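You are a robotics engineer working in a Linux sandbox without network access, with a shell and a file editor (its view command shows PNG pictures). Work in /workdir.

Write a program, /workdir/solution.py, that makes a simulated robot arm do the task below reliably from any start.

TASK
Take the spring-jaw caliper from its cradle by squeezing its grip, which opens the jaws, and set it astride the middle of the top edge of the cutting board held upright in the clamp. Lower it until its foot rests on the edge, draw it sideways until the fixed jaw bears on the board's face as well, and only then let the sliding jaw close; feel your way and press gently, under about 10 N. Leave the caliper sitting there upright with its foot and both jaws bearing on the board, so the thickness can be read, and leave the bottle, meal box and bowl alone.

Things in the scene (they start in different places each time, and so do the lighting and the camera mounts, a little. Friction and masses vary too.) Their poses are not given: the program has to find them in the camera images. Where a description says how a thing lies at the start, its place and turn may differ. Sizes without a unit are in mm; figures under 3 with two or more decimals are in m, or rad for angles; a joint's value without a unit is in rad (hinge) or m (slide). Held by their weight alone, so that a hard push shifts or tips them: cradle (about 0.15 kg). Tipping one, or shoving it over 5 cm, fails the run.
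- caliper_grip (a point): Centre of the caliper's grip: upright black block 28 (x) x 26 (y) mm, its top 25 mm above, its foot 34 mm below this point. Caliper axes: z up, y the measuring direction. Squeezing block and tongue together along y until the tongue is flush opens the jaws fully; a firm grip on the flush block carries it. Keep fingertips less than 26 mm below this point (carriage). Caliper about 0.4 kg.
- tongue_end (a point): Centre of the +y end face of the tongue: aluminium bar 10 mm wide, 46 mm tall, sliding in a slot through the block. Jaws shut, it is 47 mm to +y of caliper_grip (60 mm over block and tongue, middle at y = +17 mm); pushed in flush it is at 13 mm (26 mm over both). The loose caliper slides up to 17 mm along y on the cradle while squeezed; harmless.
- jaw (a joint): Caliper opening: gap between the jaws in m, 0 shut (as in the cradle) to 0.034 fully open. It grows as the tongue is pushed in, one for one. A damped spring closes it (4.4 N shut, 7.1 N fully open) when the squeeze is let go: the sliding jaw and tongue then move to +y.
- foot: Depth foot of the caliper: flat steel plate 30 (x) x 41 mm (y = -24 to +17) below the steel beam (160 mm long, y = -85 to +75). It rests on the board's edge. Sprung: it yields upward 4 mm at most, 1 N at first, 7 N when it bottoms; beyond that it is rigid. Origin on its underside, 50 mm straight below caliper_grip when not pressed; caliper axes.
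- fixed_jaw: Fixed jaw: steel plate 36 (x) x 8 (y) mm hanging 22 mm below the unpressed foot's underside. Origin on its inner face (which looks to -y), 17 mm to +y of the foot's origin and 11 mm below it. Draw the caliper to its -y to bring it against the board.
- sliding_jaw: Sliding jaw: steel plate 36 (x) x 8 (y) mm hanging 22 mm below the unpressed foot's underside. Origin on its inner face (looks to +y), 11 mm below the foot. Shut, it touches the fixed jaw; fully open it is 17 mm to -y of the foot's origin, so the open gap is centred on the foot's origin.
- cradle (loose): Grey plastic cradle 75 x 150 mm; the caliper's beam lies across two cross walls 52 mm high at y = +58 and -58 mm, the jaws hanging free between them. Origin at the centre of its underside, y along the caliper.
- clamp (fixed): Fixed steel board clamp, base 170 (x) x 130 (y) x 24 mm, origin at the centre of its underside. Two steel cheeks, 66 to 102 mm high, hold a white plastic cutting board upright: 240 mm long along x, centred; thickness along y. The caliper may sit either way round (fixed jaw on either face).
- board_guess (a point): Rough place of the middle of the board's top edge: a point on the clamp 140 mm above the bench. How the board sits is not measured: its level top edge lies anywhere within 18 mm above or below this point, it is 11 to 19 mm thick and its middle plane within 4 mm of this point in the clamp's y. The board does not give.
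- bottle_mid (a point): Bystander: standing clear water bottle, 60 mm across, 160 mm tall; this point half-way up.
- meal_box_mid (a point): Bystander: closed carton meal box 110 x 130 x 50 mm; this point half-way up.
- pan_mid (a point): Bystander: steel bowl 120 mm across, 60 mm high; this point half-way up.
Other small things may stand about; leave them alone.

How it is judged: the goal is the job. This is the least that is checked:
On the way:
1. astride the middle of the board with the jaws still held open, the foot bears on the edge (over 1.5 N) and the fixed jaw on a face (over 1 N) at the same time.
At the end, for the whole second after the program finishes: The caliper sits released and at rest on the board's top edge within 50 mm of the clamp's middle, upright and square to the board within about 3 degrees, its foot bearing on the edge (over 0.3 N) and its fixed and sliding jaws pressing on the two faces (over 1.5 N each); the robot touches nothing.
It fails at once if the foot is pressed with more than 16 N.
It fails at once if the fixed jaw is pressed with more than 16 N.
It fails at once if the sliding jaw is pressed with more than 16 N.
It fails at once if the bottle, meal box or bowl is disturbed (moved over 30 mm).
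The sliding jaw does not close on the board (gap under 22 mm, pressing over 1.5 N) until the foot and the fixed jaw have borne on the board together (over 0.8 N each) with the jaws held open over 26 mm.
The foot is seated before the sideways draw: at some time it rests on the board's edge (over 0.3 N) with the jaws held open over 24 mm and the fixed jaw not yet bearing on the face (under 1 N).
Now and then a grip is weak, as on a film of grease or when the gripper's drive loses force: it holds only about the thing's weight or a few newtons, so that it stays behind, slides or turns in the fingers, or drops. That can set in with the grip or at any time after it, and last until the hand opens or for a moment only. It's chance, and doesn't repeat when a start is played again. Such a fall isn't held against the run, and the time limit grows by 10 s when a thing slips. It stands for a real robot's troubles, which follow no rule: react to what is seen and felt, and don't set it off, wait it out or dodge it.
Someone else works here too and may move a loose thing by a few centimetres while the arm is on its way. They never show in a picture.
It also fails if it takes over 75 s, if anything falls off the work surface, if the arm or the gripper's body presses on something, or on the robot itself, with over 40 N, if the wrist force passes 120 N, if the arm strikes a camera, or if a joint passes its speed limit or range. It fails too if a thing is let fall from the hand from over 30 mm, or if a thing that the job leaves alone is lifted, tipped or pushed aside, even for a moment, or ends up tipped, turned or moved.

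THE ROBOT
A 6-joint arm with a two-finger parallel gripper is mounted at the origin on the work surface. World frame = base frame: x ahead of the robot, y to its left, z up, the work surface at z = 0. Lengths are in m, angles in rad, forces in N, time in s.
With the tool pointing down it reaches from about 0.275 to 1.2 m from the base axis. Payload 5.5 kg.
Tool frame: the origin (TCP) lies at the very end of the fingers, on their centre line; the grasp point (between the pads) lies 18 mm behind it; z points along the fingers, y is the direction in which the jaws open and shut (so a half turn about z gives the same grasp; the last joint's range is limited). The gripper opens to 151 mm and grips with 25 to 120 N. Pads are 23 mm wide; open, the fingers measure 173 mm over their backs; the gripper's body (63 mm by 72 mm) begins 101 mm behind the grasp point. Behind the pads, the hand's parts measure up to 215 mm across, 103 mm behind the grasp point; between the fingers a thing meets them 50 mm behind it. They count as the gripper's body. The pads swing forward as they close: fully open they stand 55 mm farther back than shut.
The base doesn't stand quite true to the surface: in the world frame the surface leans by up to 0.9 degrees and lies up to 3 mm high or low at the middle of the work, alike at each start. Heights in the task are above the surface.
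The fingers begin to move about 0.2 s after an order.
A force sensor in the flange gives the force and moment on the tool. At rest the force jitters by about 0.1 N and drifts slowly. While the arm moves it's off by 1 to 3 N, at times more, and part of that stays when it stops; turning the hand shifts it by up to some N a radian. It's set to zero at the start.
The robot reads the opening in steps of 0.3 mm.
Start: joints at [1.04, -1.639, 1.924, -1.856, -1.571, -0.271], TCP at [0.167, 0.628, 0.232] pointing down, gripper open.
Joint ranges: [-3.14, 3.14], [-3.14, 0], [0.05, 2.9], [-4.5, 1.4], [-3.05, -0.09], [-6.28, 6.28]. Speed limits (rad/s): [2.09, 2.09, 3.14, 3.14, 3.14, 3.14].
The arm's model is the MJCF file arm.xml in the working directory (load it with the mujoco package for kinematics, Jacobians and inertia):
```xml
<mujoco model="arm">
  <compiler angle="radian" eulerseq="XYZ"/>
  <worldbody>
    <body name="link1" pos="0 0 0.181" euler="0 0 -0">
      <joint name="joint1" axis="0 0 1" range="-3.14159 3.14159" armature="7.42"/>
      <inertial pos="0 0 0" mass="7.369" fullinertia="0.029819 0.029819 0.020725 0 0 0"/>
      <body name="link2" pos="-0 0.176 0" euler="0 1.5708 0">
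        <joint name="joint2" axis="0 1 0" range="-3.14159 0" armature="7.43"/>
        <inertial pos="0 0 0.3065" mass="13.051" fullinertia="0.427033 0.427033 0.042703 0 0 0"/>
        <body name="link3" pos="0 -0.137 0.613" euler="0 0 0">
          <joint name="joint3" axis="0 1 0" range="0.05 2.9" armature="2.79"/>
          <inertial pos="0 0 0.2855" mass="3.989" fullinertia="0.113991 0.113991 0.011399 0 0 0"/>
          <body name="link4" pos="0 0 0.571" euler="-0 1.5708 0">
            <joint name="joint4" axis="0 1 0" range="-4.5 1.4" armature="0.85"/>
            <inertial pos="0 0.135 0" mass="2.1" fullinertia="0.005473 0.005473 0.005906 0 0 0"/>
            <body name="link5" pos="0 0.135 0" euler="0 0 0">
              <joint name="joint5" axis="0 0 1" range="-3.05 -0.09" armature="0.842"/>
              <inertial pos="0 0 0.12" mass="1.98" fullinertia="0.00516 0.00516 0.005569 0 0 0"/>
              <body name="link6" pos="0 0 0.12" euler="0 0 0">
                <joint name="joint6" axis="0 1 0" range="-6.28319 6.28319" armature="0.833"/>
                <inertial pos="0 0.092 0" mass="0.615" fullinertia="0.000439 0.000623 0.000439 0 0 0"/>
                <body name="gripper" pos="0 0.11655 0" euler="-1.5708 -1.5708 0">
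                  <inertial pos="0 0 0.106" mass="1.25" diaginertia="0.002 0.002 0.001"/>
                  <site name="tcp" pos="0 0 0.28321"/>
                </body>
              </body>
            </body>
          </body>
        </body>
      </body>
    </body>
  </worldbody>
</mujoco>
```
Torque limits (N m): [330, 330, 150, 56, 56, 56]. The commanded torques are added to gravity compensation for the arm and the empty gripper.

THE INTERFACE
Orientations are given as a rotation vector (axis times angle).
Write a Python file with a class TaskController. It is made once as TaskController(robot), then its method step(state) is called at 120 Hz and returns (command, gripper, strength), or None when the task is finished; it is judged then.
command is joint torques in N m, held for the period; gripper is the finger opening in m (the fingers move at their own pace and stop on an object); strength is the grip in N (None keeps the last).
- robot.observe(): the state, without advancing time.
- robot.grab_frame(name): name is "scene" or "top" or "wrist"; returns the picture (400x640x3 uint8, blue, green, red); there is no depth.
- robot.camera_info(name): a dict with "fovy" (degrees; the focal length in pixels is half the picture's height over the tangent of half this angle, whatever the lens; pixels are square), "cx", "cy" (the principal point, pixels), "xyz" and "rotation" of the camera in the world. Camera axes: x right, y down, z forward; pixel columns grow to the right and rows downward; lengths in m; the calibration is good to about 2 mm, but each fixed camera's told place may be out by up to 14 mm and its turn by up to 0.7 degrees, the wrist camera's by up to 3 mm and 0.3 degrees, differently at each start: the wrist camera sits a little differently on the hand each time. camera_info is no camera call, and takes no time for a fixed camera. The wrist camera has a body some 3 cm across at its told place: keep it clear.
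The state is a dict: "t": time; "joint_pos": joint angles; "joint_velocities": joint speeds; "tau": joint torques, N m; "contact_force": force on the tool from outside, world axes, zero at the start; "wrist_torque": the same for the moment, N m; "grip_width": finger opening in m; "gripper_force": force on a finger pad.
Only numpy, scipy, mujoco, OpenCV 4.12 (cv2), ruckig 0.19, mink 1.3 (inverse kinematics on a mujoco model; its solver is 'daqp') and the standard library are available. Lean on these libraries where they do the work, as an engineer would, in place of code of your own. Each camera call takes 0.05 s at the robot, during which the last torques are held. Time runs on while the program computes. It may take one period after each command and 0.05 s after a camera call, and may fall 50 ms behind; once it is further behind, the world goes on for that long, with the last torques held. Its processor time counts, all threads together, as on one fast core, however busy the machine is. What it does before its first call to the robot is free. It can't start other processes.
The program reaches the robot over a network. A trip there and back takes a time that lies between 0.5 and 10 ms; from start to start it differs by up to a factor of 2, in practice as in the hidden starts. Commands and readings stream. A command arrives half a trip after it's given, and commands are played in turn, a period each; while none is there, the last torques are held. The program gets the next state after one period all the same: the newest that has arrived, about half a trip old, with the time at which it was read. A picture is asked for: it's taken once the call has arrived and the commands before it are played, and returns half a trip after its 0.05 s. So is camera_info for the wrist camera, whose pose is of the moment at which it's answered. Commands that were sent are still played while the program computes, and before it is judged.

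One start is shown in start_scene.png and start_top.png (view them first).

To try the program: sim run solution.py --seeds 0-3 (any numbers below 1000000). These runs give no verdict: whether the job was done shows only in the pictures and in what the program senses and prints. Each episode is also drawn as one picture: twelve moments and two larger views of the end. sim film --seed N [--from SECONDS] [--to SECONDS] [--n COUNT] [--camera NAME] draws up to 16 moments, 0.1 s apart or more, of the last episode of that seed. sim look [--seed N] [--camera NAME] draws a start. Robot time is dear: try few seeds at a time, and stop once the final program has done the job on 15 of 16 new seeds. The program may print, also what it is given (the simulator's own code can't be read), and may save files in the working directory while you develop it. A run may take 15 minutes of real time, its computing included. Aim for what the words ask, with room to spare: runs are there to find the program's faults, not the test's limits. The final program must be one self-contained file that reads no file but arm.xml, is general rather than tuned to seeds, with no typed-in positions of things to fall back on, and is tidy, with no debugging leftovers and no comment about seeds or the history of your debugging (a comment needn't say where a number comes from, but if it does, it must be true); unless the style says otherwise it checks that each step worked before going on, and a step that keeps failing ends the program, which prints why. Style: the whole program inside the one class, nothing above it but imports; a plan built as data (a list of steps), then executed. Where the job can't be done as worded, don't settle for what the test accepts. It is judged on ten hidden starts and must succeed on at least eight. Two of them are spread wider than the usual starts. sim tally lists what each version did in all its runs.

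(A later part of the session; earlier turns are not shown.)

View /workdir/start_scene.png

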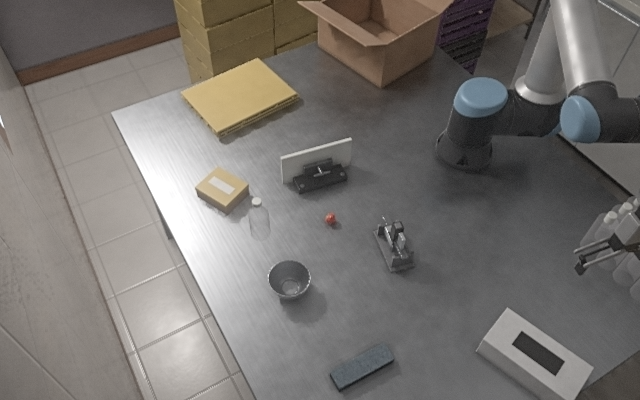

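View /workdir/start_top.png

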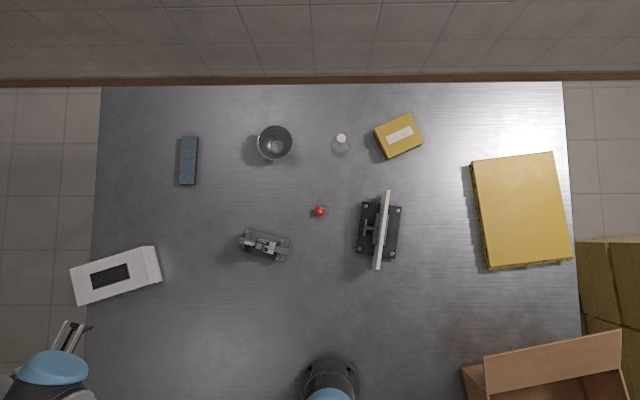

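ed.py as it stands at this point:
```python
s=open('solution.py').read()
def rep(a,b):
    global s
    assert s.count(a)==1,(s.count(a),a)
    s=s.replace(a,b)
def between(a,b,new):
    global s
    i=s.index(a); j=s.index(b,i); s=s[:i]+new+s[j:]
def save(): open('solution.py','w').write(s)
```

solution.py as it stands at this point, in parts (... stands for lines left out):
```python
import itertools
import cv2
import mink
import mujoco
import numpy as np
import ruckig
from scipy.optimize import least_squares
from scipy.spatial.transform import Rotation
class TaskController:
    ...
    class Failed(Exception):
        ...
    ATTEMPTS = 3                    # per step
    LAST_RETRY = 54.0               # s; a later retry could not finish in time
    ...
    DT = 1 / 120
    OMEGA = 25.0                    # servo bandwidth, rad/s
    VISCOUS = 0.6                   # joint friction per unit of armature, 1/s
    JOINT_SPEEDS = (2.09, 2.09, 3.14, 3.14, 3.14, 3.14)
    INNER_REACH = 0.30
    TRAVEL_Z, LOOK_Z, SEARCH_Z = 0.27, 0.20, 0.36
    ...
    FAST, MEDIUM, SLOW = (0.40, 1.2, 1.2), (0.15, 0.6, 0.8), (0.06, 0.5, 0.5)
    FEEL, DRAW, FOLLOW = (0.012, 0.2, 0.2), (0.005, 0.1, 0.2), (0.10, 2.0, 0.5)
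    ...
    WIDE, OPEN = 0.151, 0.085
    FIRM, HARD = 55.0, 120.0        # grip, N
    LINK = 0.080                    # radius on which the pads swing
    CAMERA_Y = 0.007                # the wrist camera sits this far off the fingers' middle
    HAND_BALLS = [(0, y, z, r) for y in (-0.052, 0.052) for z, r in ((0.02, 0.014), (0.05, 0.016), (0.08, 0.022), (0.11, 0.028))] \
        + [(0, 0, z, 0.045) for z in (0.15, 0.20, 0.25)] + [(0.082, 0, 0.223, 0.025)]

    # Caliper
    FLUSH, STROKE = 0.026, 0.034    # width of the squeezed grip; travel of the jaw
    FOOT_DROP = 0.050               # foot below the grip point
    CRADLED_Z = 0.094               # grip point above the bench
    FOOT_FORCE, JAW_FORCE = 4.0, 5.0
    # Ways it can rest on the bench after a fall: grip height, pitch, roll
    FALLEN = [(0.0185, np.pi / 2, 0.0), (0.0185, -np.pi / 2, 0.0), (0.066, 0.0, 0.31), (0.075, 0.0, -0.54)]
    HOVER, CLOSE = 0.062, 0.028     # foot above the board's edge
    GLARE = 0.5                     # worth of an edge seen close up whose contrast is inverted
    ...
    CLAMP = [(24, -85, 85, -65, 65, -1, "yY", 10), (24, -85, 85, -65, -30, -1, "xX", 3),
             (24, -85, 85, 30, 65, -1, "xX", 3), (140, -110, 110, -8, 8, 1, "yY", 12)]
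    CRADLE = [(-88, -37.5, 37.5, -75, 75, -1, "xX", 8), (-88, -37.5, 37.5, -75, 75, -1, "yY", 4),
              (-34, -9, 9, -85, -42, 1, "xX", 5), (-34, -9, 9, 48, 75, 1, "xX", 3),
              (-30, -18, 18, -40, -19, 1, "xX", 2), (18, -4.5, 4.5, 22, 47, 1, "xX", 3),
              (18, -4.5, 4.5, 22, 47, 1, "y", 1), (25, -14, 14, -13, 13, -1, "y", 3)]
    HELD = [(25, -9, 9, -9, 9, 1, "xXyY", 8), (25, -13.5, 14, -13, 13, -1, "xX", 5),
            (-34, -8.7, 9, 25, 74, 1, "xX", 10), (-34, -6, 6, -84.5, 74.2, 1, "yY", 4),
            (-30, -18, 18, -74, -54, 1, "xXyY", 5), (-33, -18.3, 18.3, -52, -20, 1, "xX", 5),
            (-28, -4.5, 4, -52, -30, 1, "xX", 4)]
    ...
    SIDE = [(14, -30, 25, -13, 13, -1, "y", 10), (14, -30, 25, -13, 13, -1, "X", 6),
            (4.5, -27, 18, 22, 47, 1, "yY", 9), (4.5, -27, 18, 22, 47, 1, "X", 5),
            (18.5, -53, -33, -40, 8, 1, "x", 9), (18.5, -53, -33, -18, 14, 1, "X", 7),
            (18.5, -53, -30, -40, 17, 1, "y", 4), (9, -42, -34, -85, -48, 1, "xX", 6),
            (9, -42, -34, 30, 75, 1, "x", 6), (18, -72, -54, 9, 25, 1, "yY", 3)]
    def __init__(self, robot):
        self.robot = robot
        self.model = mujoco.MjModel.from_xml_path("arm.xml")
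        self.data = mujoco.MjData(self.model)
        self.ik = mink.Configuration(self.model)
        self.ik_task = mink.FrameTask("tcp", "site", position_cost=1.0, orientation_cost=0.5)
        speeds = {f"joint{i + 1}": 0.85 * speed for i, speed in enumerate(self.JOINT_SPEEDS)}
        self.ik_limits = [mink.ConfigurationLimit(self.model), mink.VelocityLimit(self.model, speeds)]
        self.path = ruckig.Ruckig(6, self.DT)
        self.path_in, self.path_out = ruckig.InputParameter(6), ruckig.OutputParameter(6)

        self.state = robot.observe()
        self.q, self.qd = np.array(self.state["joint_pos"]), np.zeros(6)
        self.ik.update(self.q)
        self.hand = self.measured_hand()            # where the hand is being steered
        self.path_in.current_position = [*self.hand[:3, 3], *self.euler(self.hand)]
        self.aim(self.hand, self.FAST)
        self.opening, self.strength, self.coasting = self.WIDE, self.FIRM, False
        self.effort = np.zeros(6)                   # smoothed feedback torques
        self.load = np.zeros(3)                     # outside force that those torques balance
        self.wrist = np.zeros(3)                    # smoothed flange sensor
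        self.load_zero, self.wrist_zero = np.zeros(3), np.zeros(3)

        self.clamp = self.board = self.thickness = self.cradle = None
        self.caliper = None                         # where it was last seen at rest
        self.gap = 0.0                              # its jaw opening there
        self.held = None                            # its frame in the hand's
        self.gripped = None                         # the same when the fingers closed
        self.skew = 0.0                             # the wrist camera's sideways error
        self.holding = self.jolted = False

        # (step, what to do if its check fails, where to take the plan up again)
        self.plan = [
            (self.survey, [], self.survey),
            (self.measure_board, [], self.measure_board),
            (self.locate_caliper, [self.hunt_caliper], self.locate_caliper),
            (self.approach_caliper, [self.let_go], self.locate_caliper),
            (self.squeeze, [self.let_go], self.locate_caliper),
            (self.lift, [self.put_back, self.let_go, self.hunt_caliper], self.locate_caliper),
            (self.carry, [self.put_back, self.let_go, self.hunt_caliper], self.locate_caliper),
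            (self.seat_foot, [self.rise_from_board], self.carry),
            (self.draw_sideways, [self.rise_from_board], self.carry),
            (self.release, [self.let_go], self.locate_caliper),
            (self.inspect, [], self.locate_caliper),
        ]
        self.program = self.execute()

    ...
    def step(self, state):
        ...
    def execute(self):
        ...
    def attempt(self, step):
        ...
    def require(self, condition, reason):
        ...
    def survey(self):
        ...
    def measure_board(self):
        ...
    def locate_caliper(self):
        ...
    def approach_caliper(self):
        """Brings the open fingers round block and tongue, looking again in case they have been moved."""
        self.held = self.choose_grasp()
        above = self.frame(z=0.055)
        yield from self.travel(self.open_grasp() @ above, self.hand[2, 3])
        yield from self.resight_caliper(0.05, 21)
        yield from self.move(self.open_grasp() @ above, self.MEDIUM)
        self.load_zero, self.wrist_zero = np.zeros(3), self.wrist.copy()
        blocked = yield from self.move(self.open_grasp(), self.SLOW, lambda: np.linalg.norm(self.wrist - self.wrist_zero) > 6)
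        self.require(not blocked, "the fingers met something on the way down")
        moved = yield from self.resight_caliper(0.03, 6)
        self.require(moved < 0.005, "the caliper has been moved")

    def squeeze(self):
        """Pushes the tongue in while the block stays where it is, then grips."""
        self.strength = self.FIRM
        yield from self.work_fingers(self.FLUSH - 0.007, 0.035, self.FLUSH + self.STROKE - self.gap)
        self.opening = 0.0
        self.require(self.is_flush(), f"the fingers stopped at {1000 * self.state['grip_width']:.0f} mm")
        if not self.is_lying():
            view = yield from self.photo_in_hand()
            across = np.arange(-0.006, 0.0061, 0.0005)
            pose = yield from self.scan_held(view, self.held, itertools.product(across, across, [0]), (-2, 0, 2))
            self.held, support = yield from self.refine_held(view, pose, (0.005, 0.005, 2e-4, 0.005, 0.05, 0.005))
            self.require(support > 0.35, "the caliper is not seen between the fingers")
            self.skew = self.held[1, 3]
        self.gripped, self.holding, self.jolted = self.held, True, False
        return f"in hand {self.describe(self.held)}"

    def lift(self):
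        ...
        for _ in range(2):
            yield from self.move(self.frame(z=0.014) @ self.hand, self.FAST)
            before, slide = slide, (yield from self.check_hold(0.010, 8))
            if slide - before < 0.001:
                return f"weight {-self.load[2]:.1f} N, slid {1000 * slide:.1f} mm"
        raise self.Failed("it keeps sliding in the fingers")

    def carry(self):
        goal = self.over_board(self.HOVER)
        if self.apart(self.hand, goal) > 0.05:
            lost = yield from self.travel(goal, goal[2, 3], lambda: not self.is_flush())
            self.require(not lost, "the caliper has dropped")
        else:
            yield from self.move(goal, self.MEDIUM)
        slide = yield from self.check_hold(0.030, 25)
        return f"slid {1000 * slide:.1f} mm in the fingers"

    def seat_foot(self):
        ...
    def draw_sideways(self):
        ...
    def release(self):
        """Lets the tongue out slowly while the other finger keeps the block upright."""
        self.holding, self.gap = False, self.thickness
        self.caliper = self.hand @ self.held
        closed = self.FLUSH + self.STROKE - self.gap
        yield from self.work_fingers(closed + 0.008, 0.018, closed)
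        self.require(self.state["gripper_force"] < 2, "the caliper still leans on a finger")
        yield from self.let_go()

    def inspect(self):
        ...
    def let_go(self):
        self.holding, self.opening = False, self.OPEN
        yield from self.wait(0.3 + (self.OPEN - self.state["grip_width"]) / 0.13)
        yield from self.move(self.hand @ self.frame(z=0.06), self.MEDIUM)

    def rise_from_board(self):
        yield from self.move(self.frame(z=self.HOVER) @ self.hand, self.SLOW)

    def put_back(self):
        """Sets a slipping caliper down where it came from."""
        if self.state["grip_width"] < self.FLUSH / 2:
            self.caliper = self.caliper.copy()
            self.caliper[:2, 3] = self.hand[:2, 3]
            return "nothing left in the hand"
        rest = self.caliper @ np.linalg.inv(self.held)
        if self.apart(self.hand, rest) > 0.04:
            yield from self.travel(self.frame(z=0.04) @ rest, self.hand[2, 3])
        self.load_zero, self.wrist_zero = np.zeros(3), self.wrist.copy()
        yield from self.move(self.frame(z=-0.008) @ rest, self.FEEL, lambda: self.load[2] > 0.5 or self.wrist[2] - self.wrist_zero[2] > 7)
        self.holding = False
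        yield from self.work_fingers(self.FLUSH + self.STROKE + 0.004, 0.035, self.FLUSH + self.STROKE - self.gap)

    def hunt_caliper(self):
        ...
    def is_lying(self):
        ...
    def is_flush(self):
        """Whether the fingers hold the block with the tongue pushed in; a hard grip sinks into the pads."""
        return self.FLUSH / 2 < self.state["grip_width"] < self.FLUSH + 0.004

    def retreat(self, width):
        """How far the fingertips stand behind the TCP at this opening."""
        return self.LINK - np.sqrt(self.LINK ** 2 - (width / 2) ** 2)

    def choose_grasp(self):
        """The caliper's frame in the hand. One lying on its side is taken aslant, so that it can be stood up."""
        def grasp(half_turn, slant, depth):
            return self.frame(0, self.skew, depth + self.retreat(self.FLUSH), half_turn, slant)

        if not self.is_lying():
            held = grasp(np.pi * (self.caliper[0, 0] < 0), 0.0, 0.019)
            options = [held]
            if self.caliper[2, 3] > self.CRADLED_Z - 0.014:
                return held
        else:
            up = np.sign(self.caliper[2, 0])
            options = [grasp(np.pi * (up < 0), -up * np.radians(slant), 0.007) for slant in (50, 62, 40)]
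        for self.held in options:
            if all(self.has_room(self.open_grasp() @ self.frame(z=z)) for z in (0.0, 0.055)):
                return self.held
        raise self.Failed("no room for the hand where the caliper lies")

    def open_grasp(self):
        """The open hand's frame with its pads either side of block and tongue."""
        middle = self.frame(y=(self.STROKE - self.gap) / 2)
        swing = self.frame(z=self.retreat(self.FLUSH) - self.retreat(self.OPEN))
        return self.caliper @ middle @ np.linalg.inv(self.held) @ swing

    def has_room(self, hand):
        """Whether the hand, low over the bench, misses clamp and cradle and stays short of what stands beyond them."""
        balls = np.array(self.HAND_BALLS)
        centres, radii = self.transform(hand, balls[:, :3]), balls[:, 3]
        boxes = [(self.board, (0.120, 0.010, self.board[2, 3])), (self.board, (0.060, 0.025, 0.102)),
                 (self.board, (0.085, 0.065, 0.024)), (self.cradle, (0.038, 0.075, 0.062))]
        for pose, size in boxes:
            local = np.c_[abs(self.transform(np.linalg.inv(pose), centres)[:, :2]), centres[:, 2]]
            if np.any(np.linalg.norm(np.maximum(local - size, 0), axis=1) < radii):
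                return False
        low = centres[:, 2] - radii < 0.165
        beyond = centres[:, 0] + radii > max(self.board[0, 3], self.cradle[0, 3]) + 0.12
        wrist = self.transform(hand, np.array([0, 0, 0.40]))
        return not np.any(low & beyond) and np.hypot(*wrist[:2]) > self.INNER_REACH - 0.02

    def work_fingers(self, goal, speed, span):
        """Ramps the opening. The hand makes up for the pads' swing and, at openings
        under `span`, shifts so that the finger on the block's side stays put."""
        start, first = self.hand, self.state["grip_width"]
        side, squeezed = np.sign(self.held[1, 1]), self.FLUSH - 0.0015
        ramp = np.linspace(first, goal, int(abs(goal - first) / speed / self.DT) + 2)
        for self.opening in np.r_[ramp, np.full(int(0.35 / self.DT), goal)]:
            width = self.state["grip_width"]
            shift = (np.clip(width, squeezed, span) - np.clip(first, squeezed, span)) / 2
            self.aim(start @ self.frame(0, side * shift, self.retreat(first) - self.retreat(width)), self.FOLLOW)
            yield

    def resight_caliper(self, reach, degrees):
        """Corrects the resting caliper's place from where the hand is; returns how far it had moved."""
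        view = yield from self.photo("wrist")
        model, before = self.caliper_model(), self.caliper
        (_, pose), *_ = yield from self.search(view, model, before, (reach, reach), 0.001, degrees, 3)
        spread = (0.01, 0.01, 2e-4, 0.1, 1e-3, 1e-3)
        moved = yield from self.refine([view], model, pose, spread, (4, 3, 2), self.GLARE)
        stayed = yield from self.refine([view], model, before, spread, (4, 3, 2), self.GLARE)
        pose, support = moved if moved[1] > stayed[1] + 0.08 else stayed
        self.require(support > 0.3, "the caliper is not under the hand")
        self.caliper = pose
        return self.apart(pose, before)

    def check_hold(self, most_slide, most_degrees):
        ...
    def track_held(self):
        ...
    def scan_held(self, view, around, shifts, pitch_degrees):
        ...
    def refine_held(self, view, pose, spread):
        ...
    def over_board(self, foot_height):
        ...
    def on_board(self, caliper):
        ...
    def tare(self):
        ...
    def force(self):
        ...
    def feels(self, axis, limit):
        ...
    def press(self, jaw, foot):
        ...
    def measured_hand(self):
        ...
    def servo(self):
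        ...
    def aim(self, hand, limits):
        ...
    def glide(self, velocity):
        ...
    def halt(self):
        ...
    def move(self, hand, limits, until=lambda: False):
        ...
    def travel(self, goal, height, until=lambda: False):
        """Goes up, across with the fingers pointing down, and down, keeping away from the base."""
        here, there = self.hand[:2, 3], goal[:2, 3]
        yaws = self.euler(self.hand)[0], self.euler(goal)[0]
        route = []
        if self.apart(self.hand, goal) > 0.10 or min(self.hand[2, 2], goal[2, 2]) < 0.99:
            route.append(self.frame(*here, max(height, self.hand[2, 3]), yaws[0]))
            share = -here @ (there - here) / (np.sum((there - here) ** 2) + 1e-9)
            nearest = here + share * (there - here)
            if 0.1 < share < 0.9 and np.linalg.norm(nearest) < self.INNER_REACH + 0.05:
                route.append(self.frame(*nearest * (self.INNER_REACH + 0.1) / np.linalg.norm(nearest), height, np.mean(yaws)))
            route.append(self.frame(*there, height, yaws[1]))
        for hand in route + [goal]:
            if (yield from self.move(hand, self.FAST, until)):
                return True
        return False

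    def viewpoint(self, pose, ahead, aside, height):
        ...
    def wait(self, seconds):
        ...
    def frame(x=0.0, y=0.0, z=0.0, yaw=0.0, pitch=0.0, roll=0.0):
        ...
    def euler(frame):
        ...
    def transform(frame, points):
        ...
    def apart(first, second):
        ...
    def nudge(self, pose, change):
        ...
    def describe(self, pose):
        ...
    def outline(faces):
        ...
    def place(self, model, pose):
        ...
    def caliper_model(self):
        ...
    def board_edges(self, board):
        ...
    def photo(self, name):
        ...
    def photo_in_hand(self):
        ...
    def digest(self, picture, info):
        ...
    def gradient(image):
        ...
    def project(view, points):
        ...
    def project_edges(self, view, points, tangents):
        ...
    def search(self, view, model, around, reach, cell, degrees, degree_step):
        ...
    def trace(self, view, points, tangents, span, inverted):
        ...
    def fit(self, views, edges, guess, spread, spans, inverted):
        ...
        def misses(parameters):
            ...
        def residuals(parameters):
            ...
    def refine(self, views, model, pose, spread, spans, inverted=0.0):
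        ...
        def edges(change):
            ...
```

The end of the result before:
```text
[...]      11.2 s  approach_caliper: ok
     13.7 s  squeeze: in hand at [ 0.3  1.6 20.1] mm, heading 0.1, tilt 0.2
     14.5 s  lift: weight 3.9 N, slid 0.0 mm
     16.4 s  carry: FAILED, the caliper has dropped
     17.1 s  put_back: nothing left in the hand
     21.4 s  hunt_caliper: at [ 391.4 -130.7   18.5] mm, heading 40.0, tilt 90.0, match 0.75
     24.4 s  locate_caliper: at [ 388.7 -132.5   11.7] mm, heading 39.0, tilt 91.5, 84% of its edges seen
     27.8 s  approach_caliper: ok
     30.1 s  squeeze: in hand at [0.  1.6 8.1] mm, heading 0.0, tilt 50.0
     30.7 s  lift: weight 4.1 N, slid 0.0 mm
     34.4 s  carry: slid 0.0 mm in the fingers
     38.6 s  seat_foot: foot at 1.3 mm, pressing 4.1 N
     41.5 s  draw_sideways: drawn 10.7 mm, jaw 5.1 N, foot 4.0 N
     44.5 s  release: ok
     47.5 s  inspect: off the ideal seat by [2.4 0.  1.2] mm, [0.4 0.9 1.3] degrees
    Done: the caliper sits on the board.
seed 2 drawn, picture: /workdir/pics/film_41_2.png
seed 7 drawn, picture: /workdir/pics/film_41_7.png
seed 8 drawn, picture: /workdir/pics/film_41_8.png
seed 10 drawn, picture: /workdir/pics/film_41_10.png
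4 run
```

```bash
cd /workdir; python - <<'E'
from ed import *
between("    def work_fingers","    def resight_caliper",'''    def work_fingers(self, goal, speed):
        """Ramps the opening; stops and returns True if that loads the hand. The hand makes up for the pads'
        swing, keeps the finger on the block's side still, and rises if the jaw slides towards the bench."""
        start, first = self.hand, self.state["grip_width"]
        side, incline = np.sign(self.held[1, 1]), max(self.caliper[2, 1], 0.0)
        touching = self.FLUSH - 0.0015, self.FLUSH + self.STROKE - self.gap
        ramp = np.linspace(first, goal, int(abs(goal - first) / speed / self.DT) + 2)
        for self.opening in np.r_[ramp, np.full(int(0.35 / self.DT), goal)]:
            width = self.state["grip_width"]
            let_out = np.clip(width, *touching) - np.clip(first, *touching)
            follow = self.frame(0, side * let_out / 2, self.retreat(first) - self.retreat(width))
            self.aim(self.frame(z=-incline * let_out) @ start @ follow, self.FOLLOW)
            yield
            if goal < first and np.linalg.norm(self.load) > 12:
                return True
        return False

''')
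rep('"""Ramps the opening; stops and returns True if that loads the hand. The hand makes up for the pads\'\n        swing, keeps','"""Ramps the opening; stops and returns True if closing jams. The hand makes up for the pads\' swing,\n        keeps')
rep('''        yield from self.work_fingers(self.FLUSH - 0.007, 0.035, self.FLUSH + self.STROKE - self.gap)
''','''        jammed = yield from self.work_fingers(self.FLUSH - 0.007, 0.035)
        self.require(not jammed, "squeezing presses the caliper against something")
''')
rep('''        closed = self.FLUSH + self.STROKE - self.gap
        yield from self.work_fingers(closed + 0.008, 0.018, closed)
''','''        yield from self.work_fingers(self.FLUSH + self.STROKE - self.gap + 0.008, 0.018)
''')
rep("0.035, self.FLUSH + self.STROKE - self.gap)","0.035)")
save()
E
cat solution.py dev.txt drop.txt > dev.py; sim run dev.py --seeds 2,7 | grep -v -e survey -e measure_b -e let_go
```

View /workdir/pics/film_41_10.png

```text
seed 2: ran (32.25 s, 0.13 s of it while the program computed)
  peaks (forces smoothed over 0.04 s; joint_speed as a share of its limit): {'wrist_N': 7.25, 'joint_speed': 0.56}
  printed:
    d/run_1799222631242_3822.pkl
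      8.5 s  locate_caliper: at [ 549.8 -201.1   90.1] mm, heading -22.7, tilt 0.8, 93% of its edges seen
     11.2 s  approach_caliper: ok
     13.7 s  squeeze: in hand at [ 0.1 -1.  20.1] mm, heading -0.0, tilt 0.2
     14.5 s  lift: weight 4.4 N, slid 0.0 mm
     16.3 s  carry: FAILED, the caliper has dropped
     17.0 s  put_back: nothing left in the hand
     21.4 s  hunt_caliper: at [384.5 -90.5  18.5] mm, heading 12.0, tilt 90.0, match 0.72
     24.5 s  locate_caliper: at [384.3 -91.5  13.5] mm, heading 11.8, tilt 92.3, 84% of its edges seen
     24.5 s  approach_caliper: FAILED, no room for the hand where the caliper lies
     27.7 s  locate_caliper: at [384.4 -91.5  13.1] mm, heading 12.2, tilt 94.9, 83% of its edges seen
     27.7 s  approach_caliper: FAILED, no room for the hand where the caliper lies
     30.8 s  locate_caliper: at [384.4 -91.4  13.8] mm, heading 11.9, tilt 93.1, 88% of its edges seen
     30.8 s  approach_caliper: FAILED, no room for the hand where the caliper lies
    Giving up: approach_caliper failed 3 time(s) and cannot be put right.
seed 7: ran (48.21 s, 0.21 s of it while the program computed)
  peaks (forces smoothed over 0.04 s; joint_speed as a share of its limit): {'wrist_N': 6.88, 'joint_speed': 0.54}
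  printed:
    d/run_1799222631257_7767.pkl
      9.0 s  locate_caliper: at [448.3 191.6  95.9] mm, heading -5.0, tilt 1.2, 73% of its edges seen
     11.7 s  approach_caliper: ok
     14.2 s  squeeze: in hand at [ 0.3  0.1 20.1] mm, heading 0.0, tilt 0.3
     15.0 s  lift: weight 3.7 N, slid 0.0 mm
     16.9 s  carry: FAILED, the caliper has dropped
     17.6 s  put_back: nothing left in the hand
     21.9 s  hunt_caliper: at [ 491.8 -131.6   66. ] mm, heading -16.0, tilt 17.8, match 0.45
     24.9 s  locate_caliper: at [ 490.1 -130.2   63.5] mm, heading -13.9, tilt 17.4, 73% of its edges seen
     28.3 s  approach_caliper: ok
     30.8 s  squeeze: in hand at [ 0.1  0.3 20.1] mm, heading 0.3, tilt 0.1
     31.6 s  lift: weight 3.8 N, slid 0.0 mm
     33.7 s  carry: slid 0.0 mm in the fingers
     38.6 s  seat_foot: foot at -0.9 mm, pressing 3.9 N
     41.7 s  draw_sideways: drawn 12.1 mm, jaw 5.1 N, foot 4.0 N
     45.0 s  release: ok
     46.7 s  inspect: off the ideal seat by [-0.5 -0.4  1.2] mm, [-0.1  0.2  0.4] degrees
    Done: the caliper sits on the board.
seed 2 drawn, picture: /workdir/pics/film_43_2.png
seed 7 drawn, picture: /workdir/pics/film_43_7.png
2 run
```

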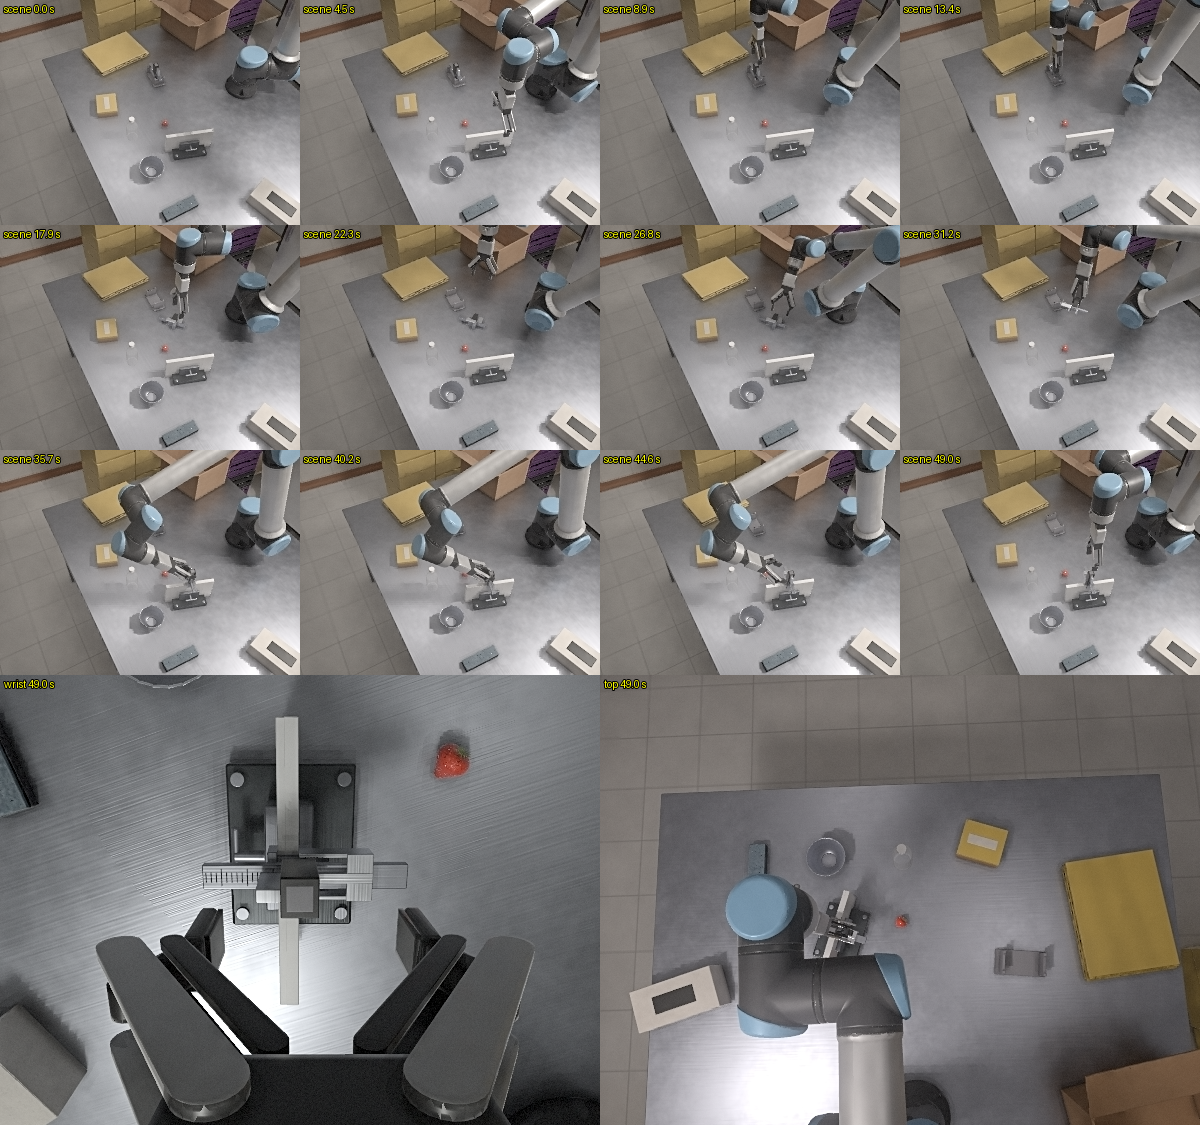

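```bash
cd /workdir; python - <<'E'
from ed import *
between("    def choose_grasp","    def has_room",'''    def choose_grasp(self):
        """The caliper's frame in the hand. One lying on its side is taken aslant, so that it can be
        stood up; failing that it is taken square-on, to be turned round first."""
        def grasp(half_turn, degrees, depth):
            return self.frame(0, self.skew, depth + self.retreat(self.FLUSH), np.pi * half_turn, np.radians(degrees))

        def roomy(caliper, options):
            return [held for held in options
                    if all(self.has_room(self.open_grasp(caliper, held) @ self.frame(z=z)) for z in (0.0, 0.055))]

        if self.is_lying():
            up = np.sign(self.caliper[2, 0])
            *aslant, square_on = [grasp(up < 0, -up * degrees, self.SIDE_DEPTH) for degrees in (50, 62, 40, 90)]
            options = roomy(self.caliper, aslant) or roomy(self.turned_round(), aslant) and roomy(self.caliper, [square_on])
        else:
            options = [grasp(self.caliper[0, 0] < 0, 0, self.TOP_DEPTH)]
            if self.caliper[2, 2] < 0.98:
                options = roomy(self.caliper, options)
        self.require(options, "no room for the hand where the caliper lies")
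        return options[0]

    def open_grasp(self, caliper, held):
        """The open hand's frame with its pads either side of block and tongue."""
        middle = self.frame(y=(self.STROKE - self.gap) / 2)
        swing = self.frame(z=self.retreat(self.FLUSH) - self.retreat(self.OPEN))
        return caliper @ middle @ np.linalg.inv(held) @ swing

    def turned_round(self):
        """The lying caliper's frame after half a turn about the middle of its footprint."""
        middle = self.transform(self.caliper, np.array([0, -0.005, -0.023]))
        return self.frame(*middle, np.pi) @ self.frame(*-middle) @ self.caliper

''')
import ed
ed.s=ed.s.replace("self.open_grasp()","self.open_grasp(self.caliper, self.held)")
rep("max(self.board[0, 3], self.cradle[0, 3]) + 0.12","max(self.board[0, 3] + 0.12, self.cradle[0, 3] + 0.12, self.caliper[0, 3] + 0.08)")
rep("    FOOT_DROP =","    TOP_DEPTH, SIDE_DEPTH = 0.019, 0.007    # fingertips past the grip point\n    FOOT_DROP =")
rep("            (self.carry, [","            (self.check_slant, [self.turn_round, self.put_back, self.let_go], self.locate_caliper),\n            (self.carry, [")
rep("    def carry(self):",'''    def check_slant(self):
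        self.require(self.held[2, 2] > 0.3, "held square-on from the side, it cannot be stood up")

    def carry(self):''')
rep("    def put_back(self):",'''    def turn_round(self):
        self.caliper = self.turned_round()
        yield from self.travel(self.frame(z=0.015) @ self.caliper @ np.linalg.inv(self.held), self.LOOK_Z)

    def put_back(self):''')
rep('"""Sets a slipping caliper down where it came from."""','"""Sets the caliper down where it came from."""')
rep("        if self.apart(self.hand, goal) > 0.10 or min(self.hand[2, 2], goal[2, 2]) < 0.99:","        if self.apart(self.hand, goal) > 0.10 or np.trace(self.hand[:3, :3].T @ goal[:3, :3]) < 1 + 2 * np.cos(0.25):")
rep('''    def check_slant(self):
        self.require(self.held[2, 2] > 0.3, "held square-on from the side, it cannot be stood up")
''','''    def check_slant(self):
        yield
        self.require(self.held[2, 2] > 0.3, "held square-on from the side, it cannot be stood up")
''')
save()
E
cat solution.py dev.txt drop.txt > dev.py; sim run dev.py --seeds 1,2,8,12 | grep -v -e survey -e measure_b -e let_go
```

```text
seed 1: ran (69.38 s, 0.33 s of it while the program computed)
  peaks (forces smoothed over 0.04 s; joint_speed as a share of its limit): {'wrist_N': 7.07, 'joint_speed': 0.79}
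  printed:
    d/run_1799222713201_0614.pkl
      9.3 s  locate_caliper: at [535.3 327.8  97.3] mm, heading -18.7, tilt 1.3, 88% of its edges seen
     11.9 s  approach_caliper: ok
     14.4 s  squeeze: in hand at [ 0.  1. 20.] mm, heading 0.1, tilt 0.2
     15.2 s  lift: weight 3.7 N, slid 0.0 mm
     15.2 s  check_slant: ok
     17.0 s  carry: FAILED, the caliper has dropped
     17.7 s  put_back: nothing left in the hand
     22.0 s  hunt_caliper: at [585.   25.   18.5] mm, heading -16.0, tilt 90.0, match 0.57
     24.8 s  locate_caliper: at [584.5  25.1  16.5] mm, heading -17.5, tilt 92.1, 83% of its edges seen
     30.8 s  approach_caliper: ok
     33.0 s  squeeze: in hand at [0.  1.  8.1] mm, heading 180.0, tilt 90.0
     33.6 s  lift: weight 3.8 N, slid 0.0 mm
     33.6 s  check_slant: FAILED, held square-on from the side, it cannot be stood up
     38.4 s  turn_round: ok
     41.3 s  put_back: ok
     44.7 s  locate_caliper: at [538.8  26.4  13.2] mm, heading 162.4, tilt 93.0, 85% of its edges seen
     48.1 s  approach_caliper: ok
     50.3 s  squeeze: in hand at [0.  1.  8.1] mm, heading 180.0, tilt 62.0
     50.9 s  lift: weight 4.0 N, slid 0.0 mm
     50.9 s  check_slant: ok
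     54.6 s  carry: slid 0.0 mm in the fingers
     58.8 s  seat_foot: foot at 0.3 mm, pressing 4.1 N
     61.5 s  draw_sideways: drawn 10.1 mm, jaw 5.1 N, foot 4.0 N
     64.6 s  release: ok
     67.8 s  inspect: off the ideal seat by [-1.7  0.3  2.4] mm, [ 0.1  0.  -0.8] degrees
    Done: the caliper sits on the board.
seed 2: ran (32.69 s, 0.16 s of it while the program computed)
  peaks (forces smoothed over 0.04 s; joint_speed as a share of its limit): {'wrist_N': 7.25, 'joint_speed': 0.39}
  printed:
    d/run_1799222713177_3822.pkl
      8.5 s  locate_caliper: at [ 549.8 -201.1   90.1] mm, heading -22.7, tilt 0.8, 93% of its edges seen
     11.2 s  approach_caliper: ok
     13.7 s  squeeze: in hand at [ 0.1 -1.  20.1] mm, heading -0.0, tilt 0.2
     14.5 s  lift: weight 4.4 N, slid 0.0 mm
     14.5 s  check_slant: ok
     16.3 s  carry: FAILED, the caliper has dropped
     17.0 s  put_back: nothing left in the hand
     22.1 s  hunt_caliper: at [ 576.5 -136.5   18.5] mm, heading -48.0, tilt 90.0, match 0.50
     25.2 s  locate_caliper: at [ 575.4 -133.9   16.2] mm, heading -48.9, tilt 89.0, 78% of its edges seen
     25.2 s  approach_caliper: FAILED, no room for the hand where the caliper lies
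     28.2 s  locate_caliper: at [ 575.4 -134.    16.2] mm, heading -49.1, tilt 88.6, 81% of its edges seen
     28.2 s  approach_caliper: FAILED, no room for the hand where the caliper lies
     31.2 s  locate_caliper: at [ 575.5 -134.1   16.3] mm, heading -49.1, tilt 88.5, 81% of its edges seen
     31.2 s  approach_caliper: FAILED, no room for the hand where the caliper lies
    Giving up: approach_caliper failed 3 time(s) and cannot be put right.
seed 8: ran (53.01 s, 0.25 s of it while the program computed)
  peaks (forces smoothed over 0.04 s; joint_speed as a share of its limit): {'wrist_N': 7.0, 'joint_speed': 0.56}
  printed:
    d/run_1799222713182_7276.pkl
      8.2 s  locate_caliper: at [ 533.4 -151.6   92.3] mm, heading 15.0, tilt 1.3, 79% of its edges seen
     10.8 s  approach_caliper: ok
     13.3 s  squeeze: in hand at [ 0.2  0.1 20.1] mm, heading 0.0, tilt 0.2
     14.1 s  lift: weight 3.9 N, slid 0.0 mm
     14.2 s  check_slant: ok
     15.8 s  carry: FAILED, the caliper has dropped
     16.5 s  put_back: nothing left in the hand
     21.5 s  hunt_caliper: at [475.  -42.9  18.5] mm, heading 20.0, tilt 90.0, match 0.83
     24.2 s  locate_caliper: at [476.  -42.5  17.3] mm, heading 20.0, tilt 89.4, 80% of its edges seen
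     24.2 s  approach_caliper: FAILED, no room for the hand where the caliper lies
     27.4 s  locate_caliper: at [475.8 -42.6  17.9] mm, heading 19.9, tilt 87.6, 82% of its edges seen
     30.7 s  approach_caliper: ok
     32.9 s  squeeze: in hand at [0.  0.1 8.1] mm, heading 0.0, tilt 62.0
     33.5 s  lift: weight 4.1 N, slid 0.0 mm
     33.5 s  check_slant: ok
     37.5 s  carry: slid 0.0 mm in the fingers
     41.7 s  seat_foot: foot at 0.5 mm, pressing 4.0 N
     44.9 s  draw_sideways: drawn 12.3 mm, jaw 5.1 N, foot 4.1 N
     48.3 s  release: ok
     51.5 s  inspect: off the ideal seat by [ 1.2 -0.2  1.9] mm, [0.3 0.5 0.1] degrees
    Done: the caliper sits on the board.
seed 12: ran (48.26 s, 0.2 s of it while the program computed)
  peaks (forces smoothed over 0.04 s; joint_speed as a share of its limit): {'wrist_N': 7.32, 'joint_speed': 0.55}
  printed:
    d/run_1799222713204_2118.pkl
      9.1 s  locate_caliper: at [548.1 109.3  96.1] mm, heading -11.5, tilt 0.5, 85% of its edges seen
     11.7 s  approach_caliper: ok
     14.2 s  squeeze: in hand at [ 0.2 -0.1 20.1] mm, heading 0.1, tilt 0.4
     15.0 s  lift: weight 4.2 N, slid 0.0 mm
     15.0 s  check_slant: ok
     16.7 s  carry: FAILED, the caliper has dropped
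     17.4 s  put_back: nothing left in the hand
     22.4 s  hunt_caliper: at [481.4 -68.8  66. ] mm, heading -4.0, tilt 17.8, match 0.72
     24.8 s  locate_caliper: at [480.7 -69.3  64.2] mm, heading -2.8, tilt 18.1, 87% of its edges seen
     28.0 s  approach_caliper: ok
     30.5 s  squeeze: in hand at [ 0.1 -0.2 20.1] mm, heading -0.0, tilt 0.3
     31.3 s  lift: weight 4.4 N, slid 0.0 mm
     31.3 s  check_slant: ok
     33.6 s  carry: slid 0.0 mm in the fingers
     38.5 s  seat_foot: foot at -1.6 mm, pressing 4.0 N
     41.7 s  draw_sideways: drawn 12.6 mm, jaw 5.2 N, foot 3.9 N
     45.0 s  release: ok
     46.8 s  inspect: off the ideal seat by [ 0.1 -0.4  0.9] mm, [0.3 0.4 0.6] degrees
    Done: the caliper sits on the board.
seed 1 drawn, picture: /workdir/pics/film_47_1.png
seed 2 drawn, picture: /workdir/pics/film_47_2.png
seed 8 drawn, picture: /workdir/pics/film_47_8.png
seed 12 drawn, picture: /workdir/pics/film_47_12.png
4 run
```

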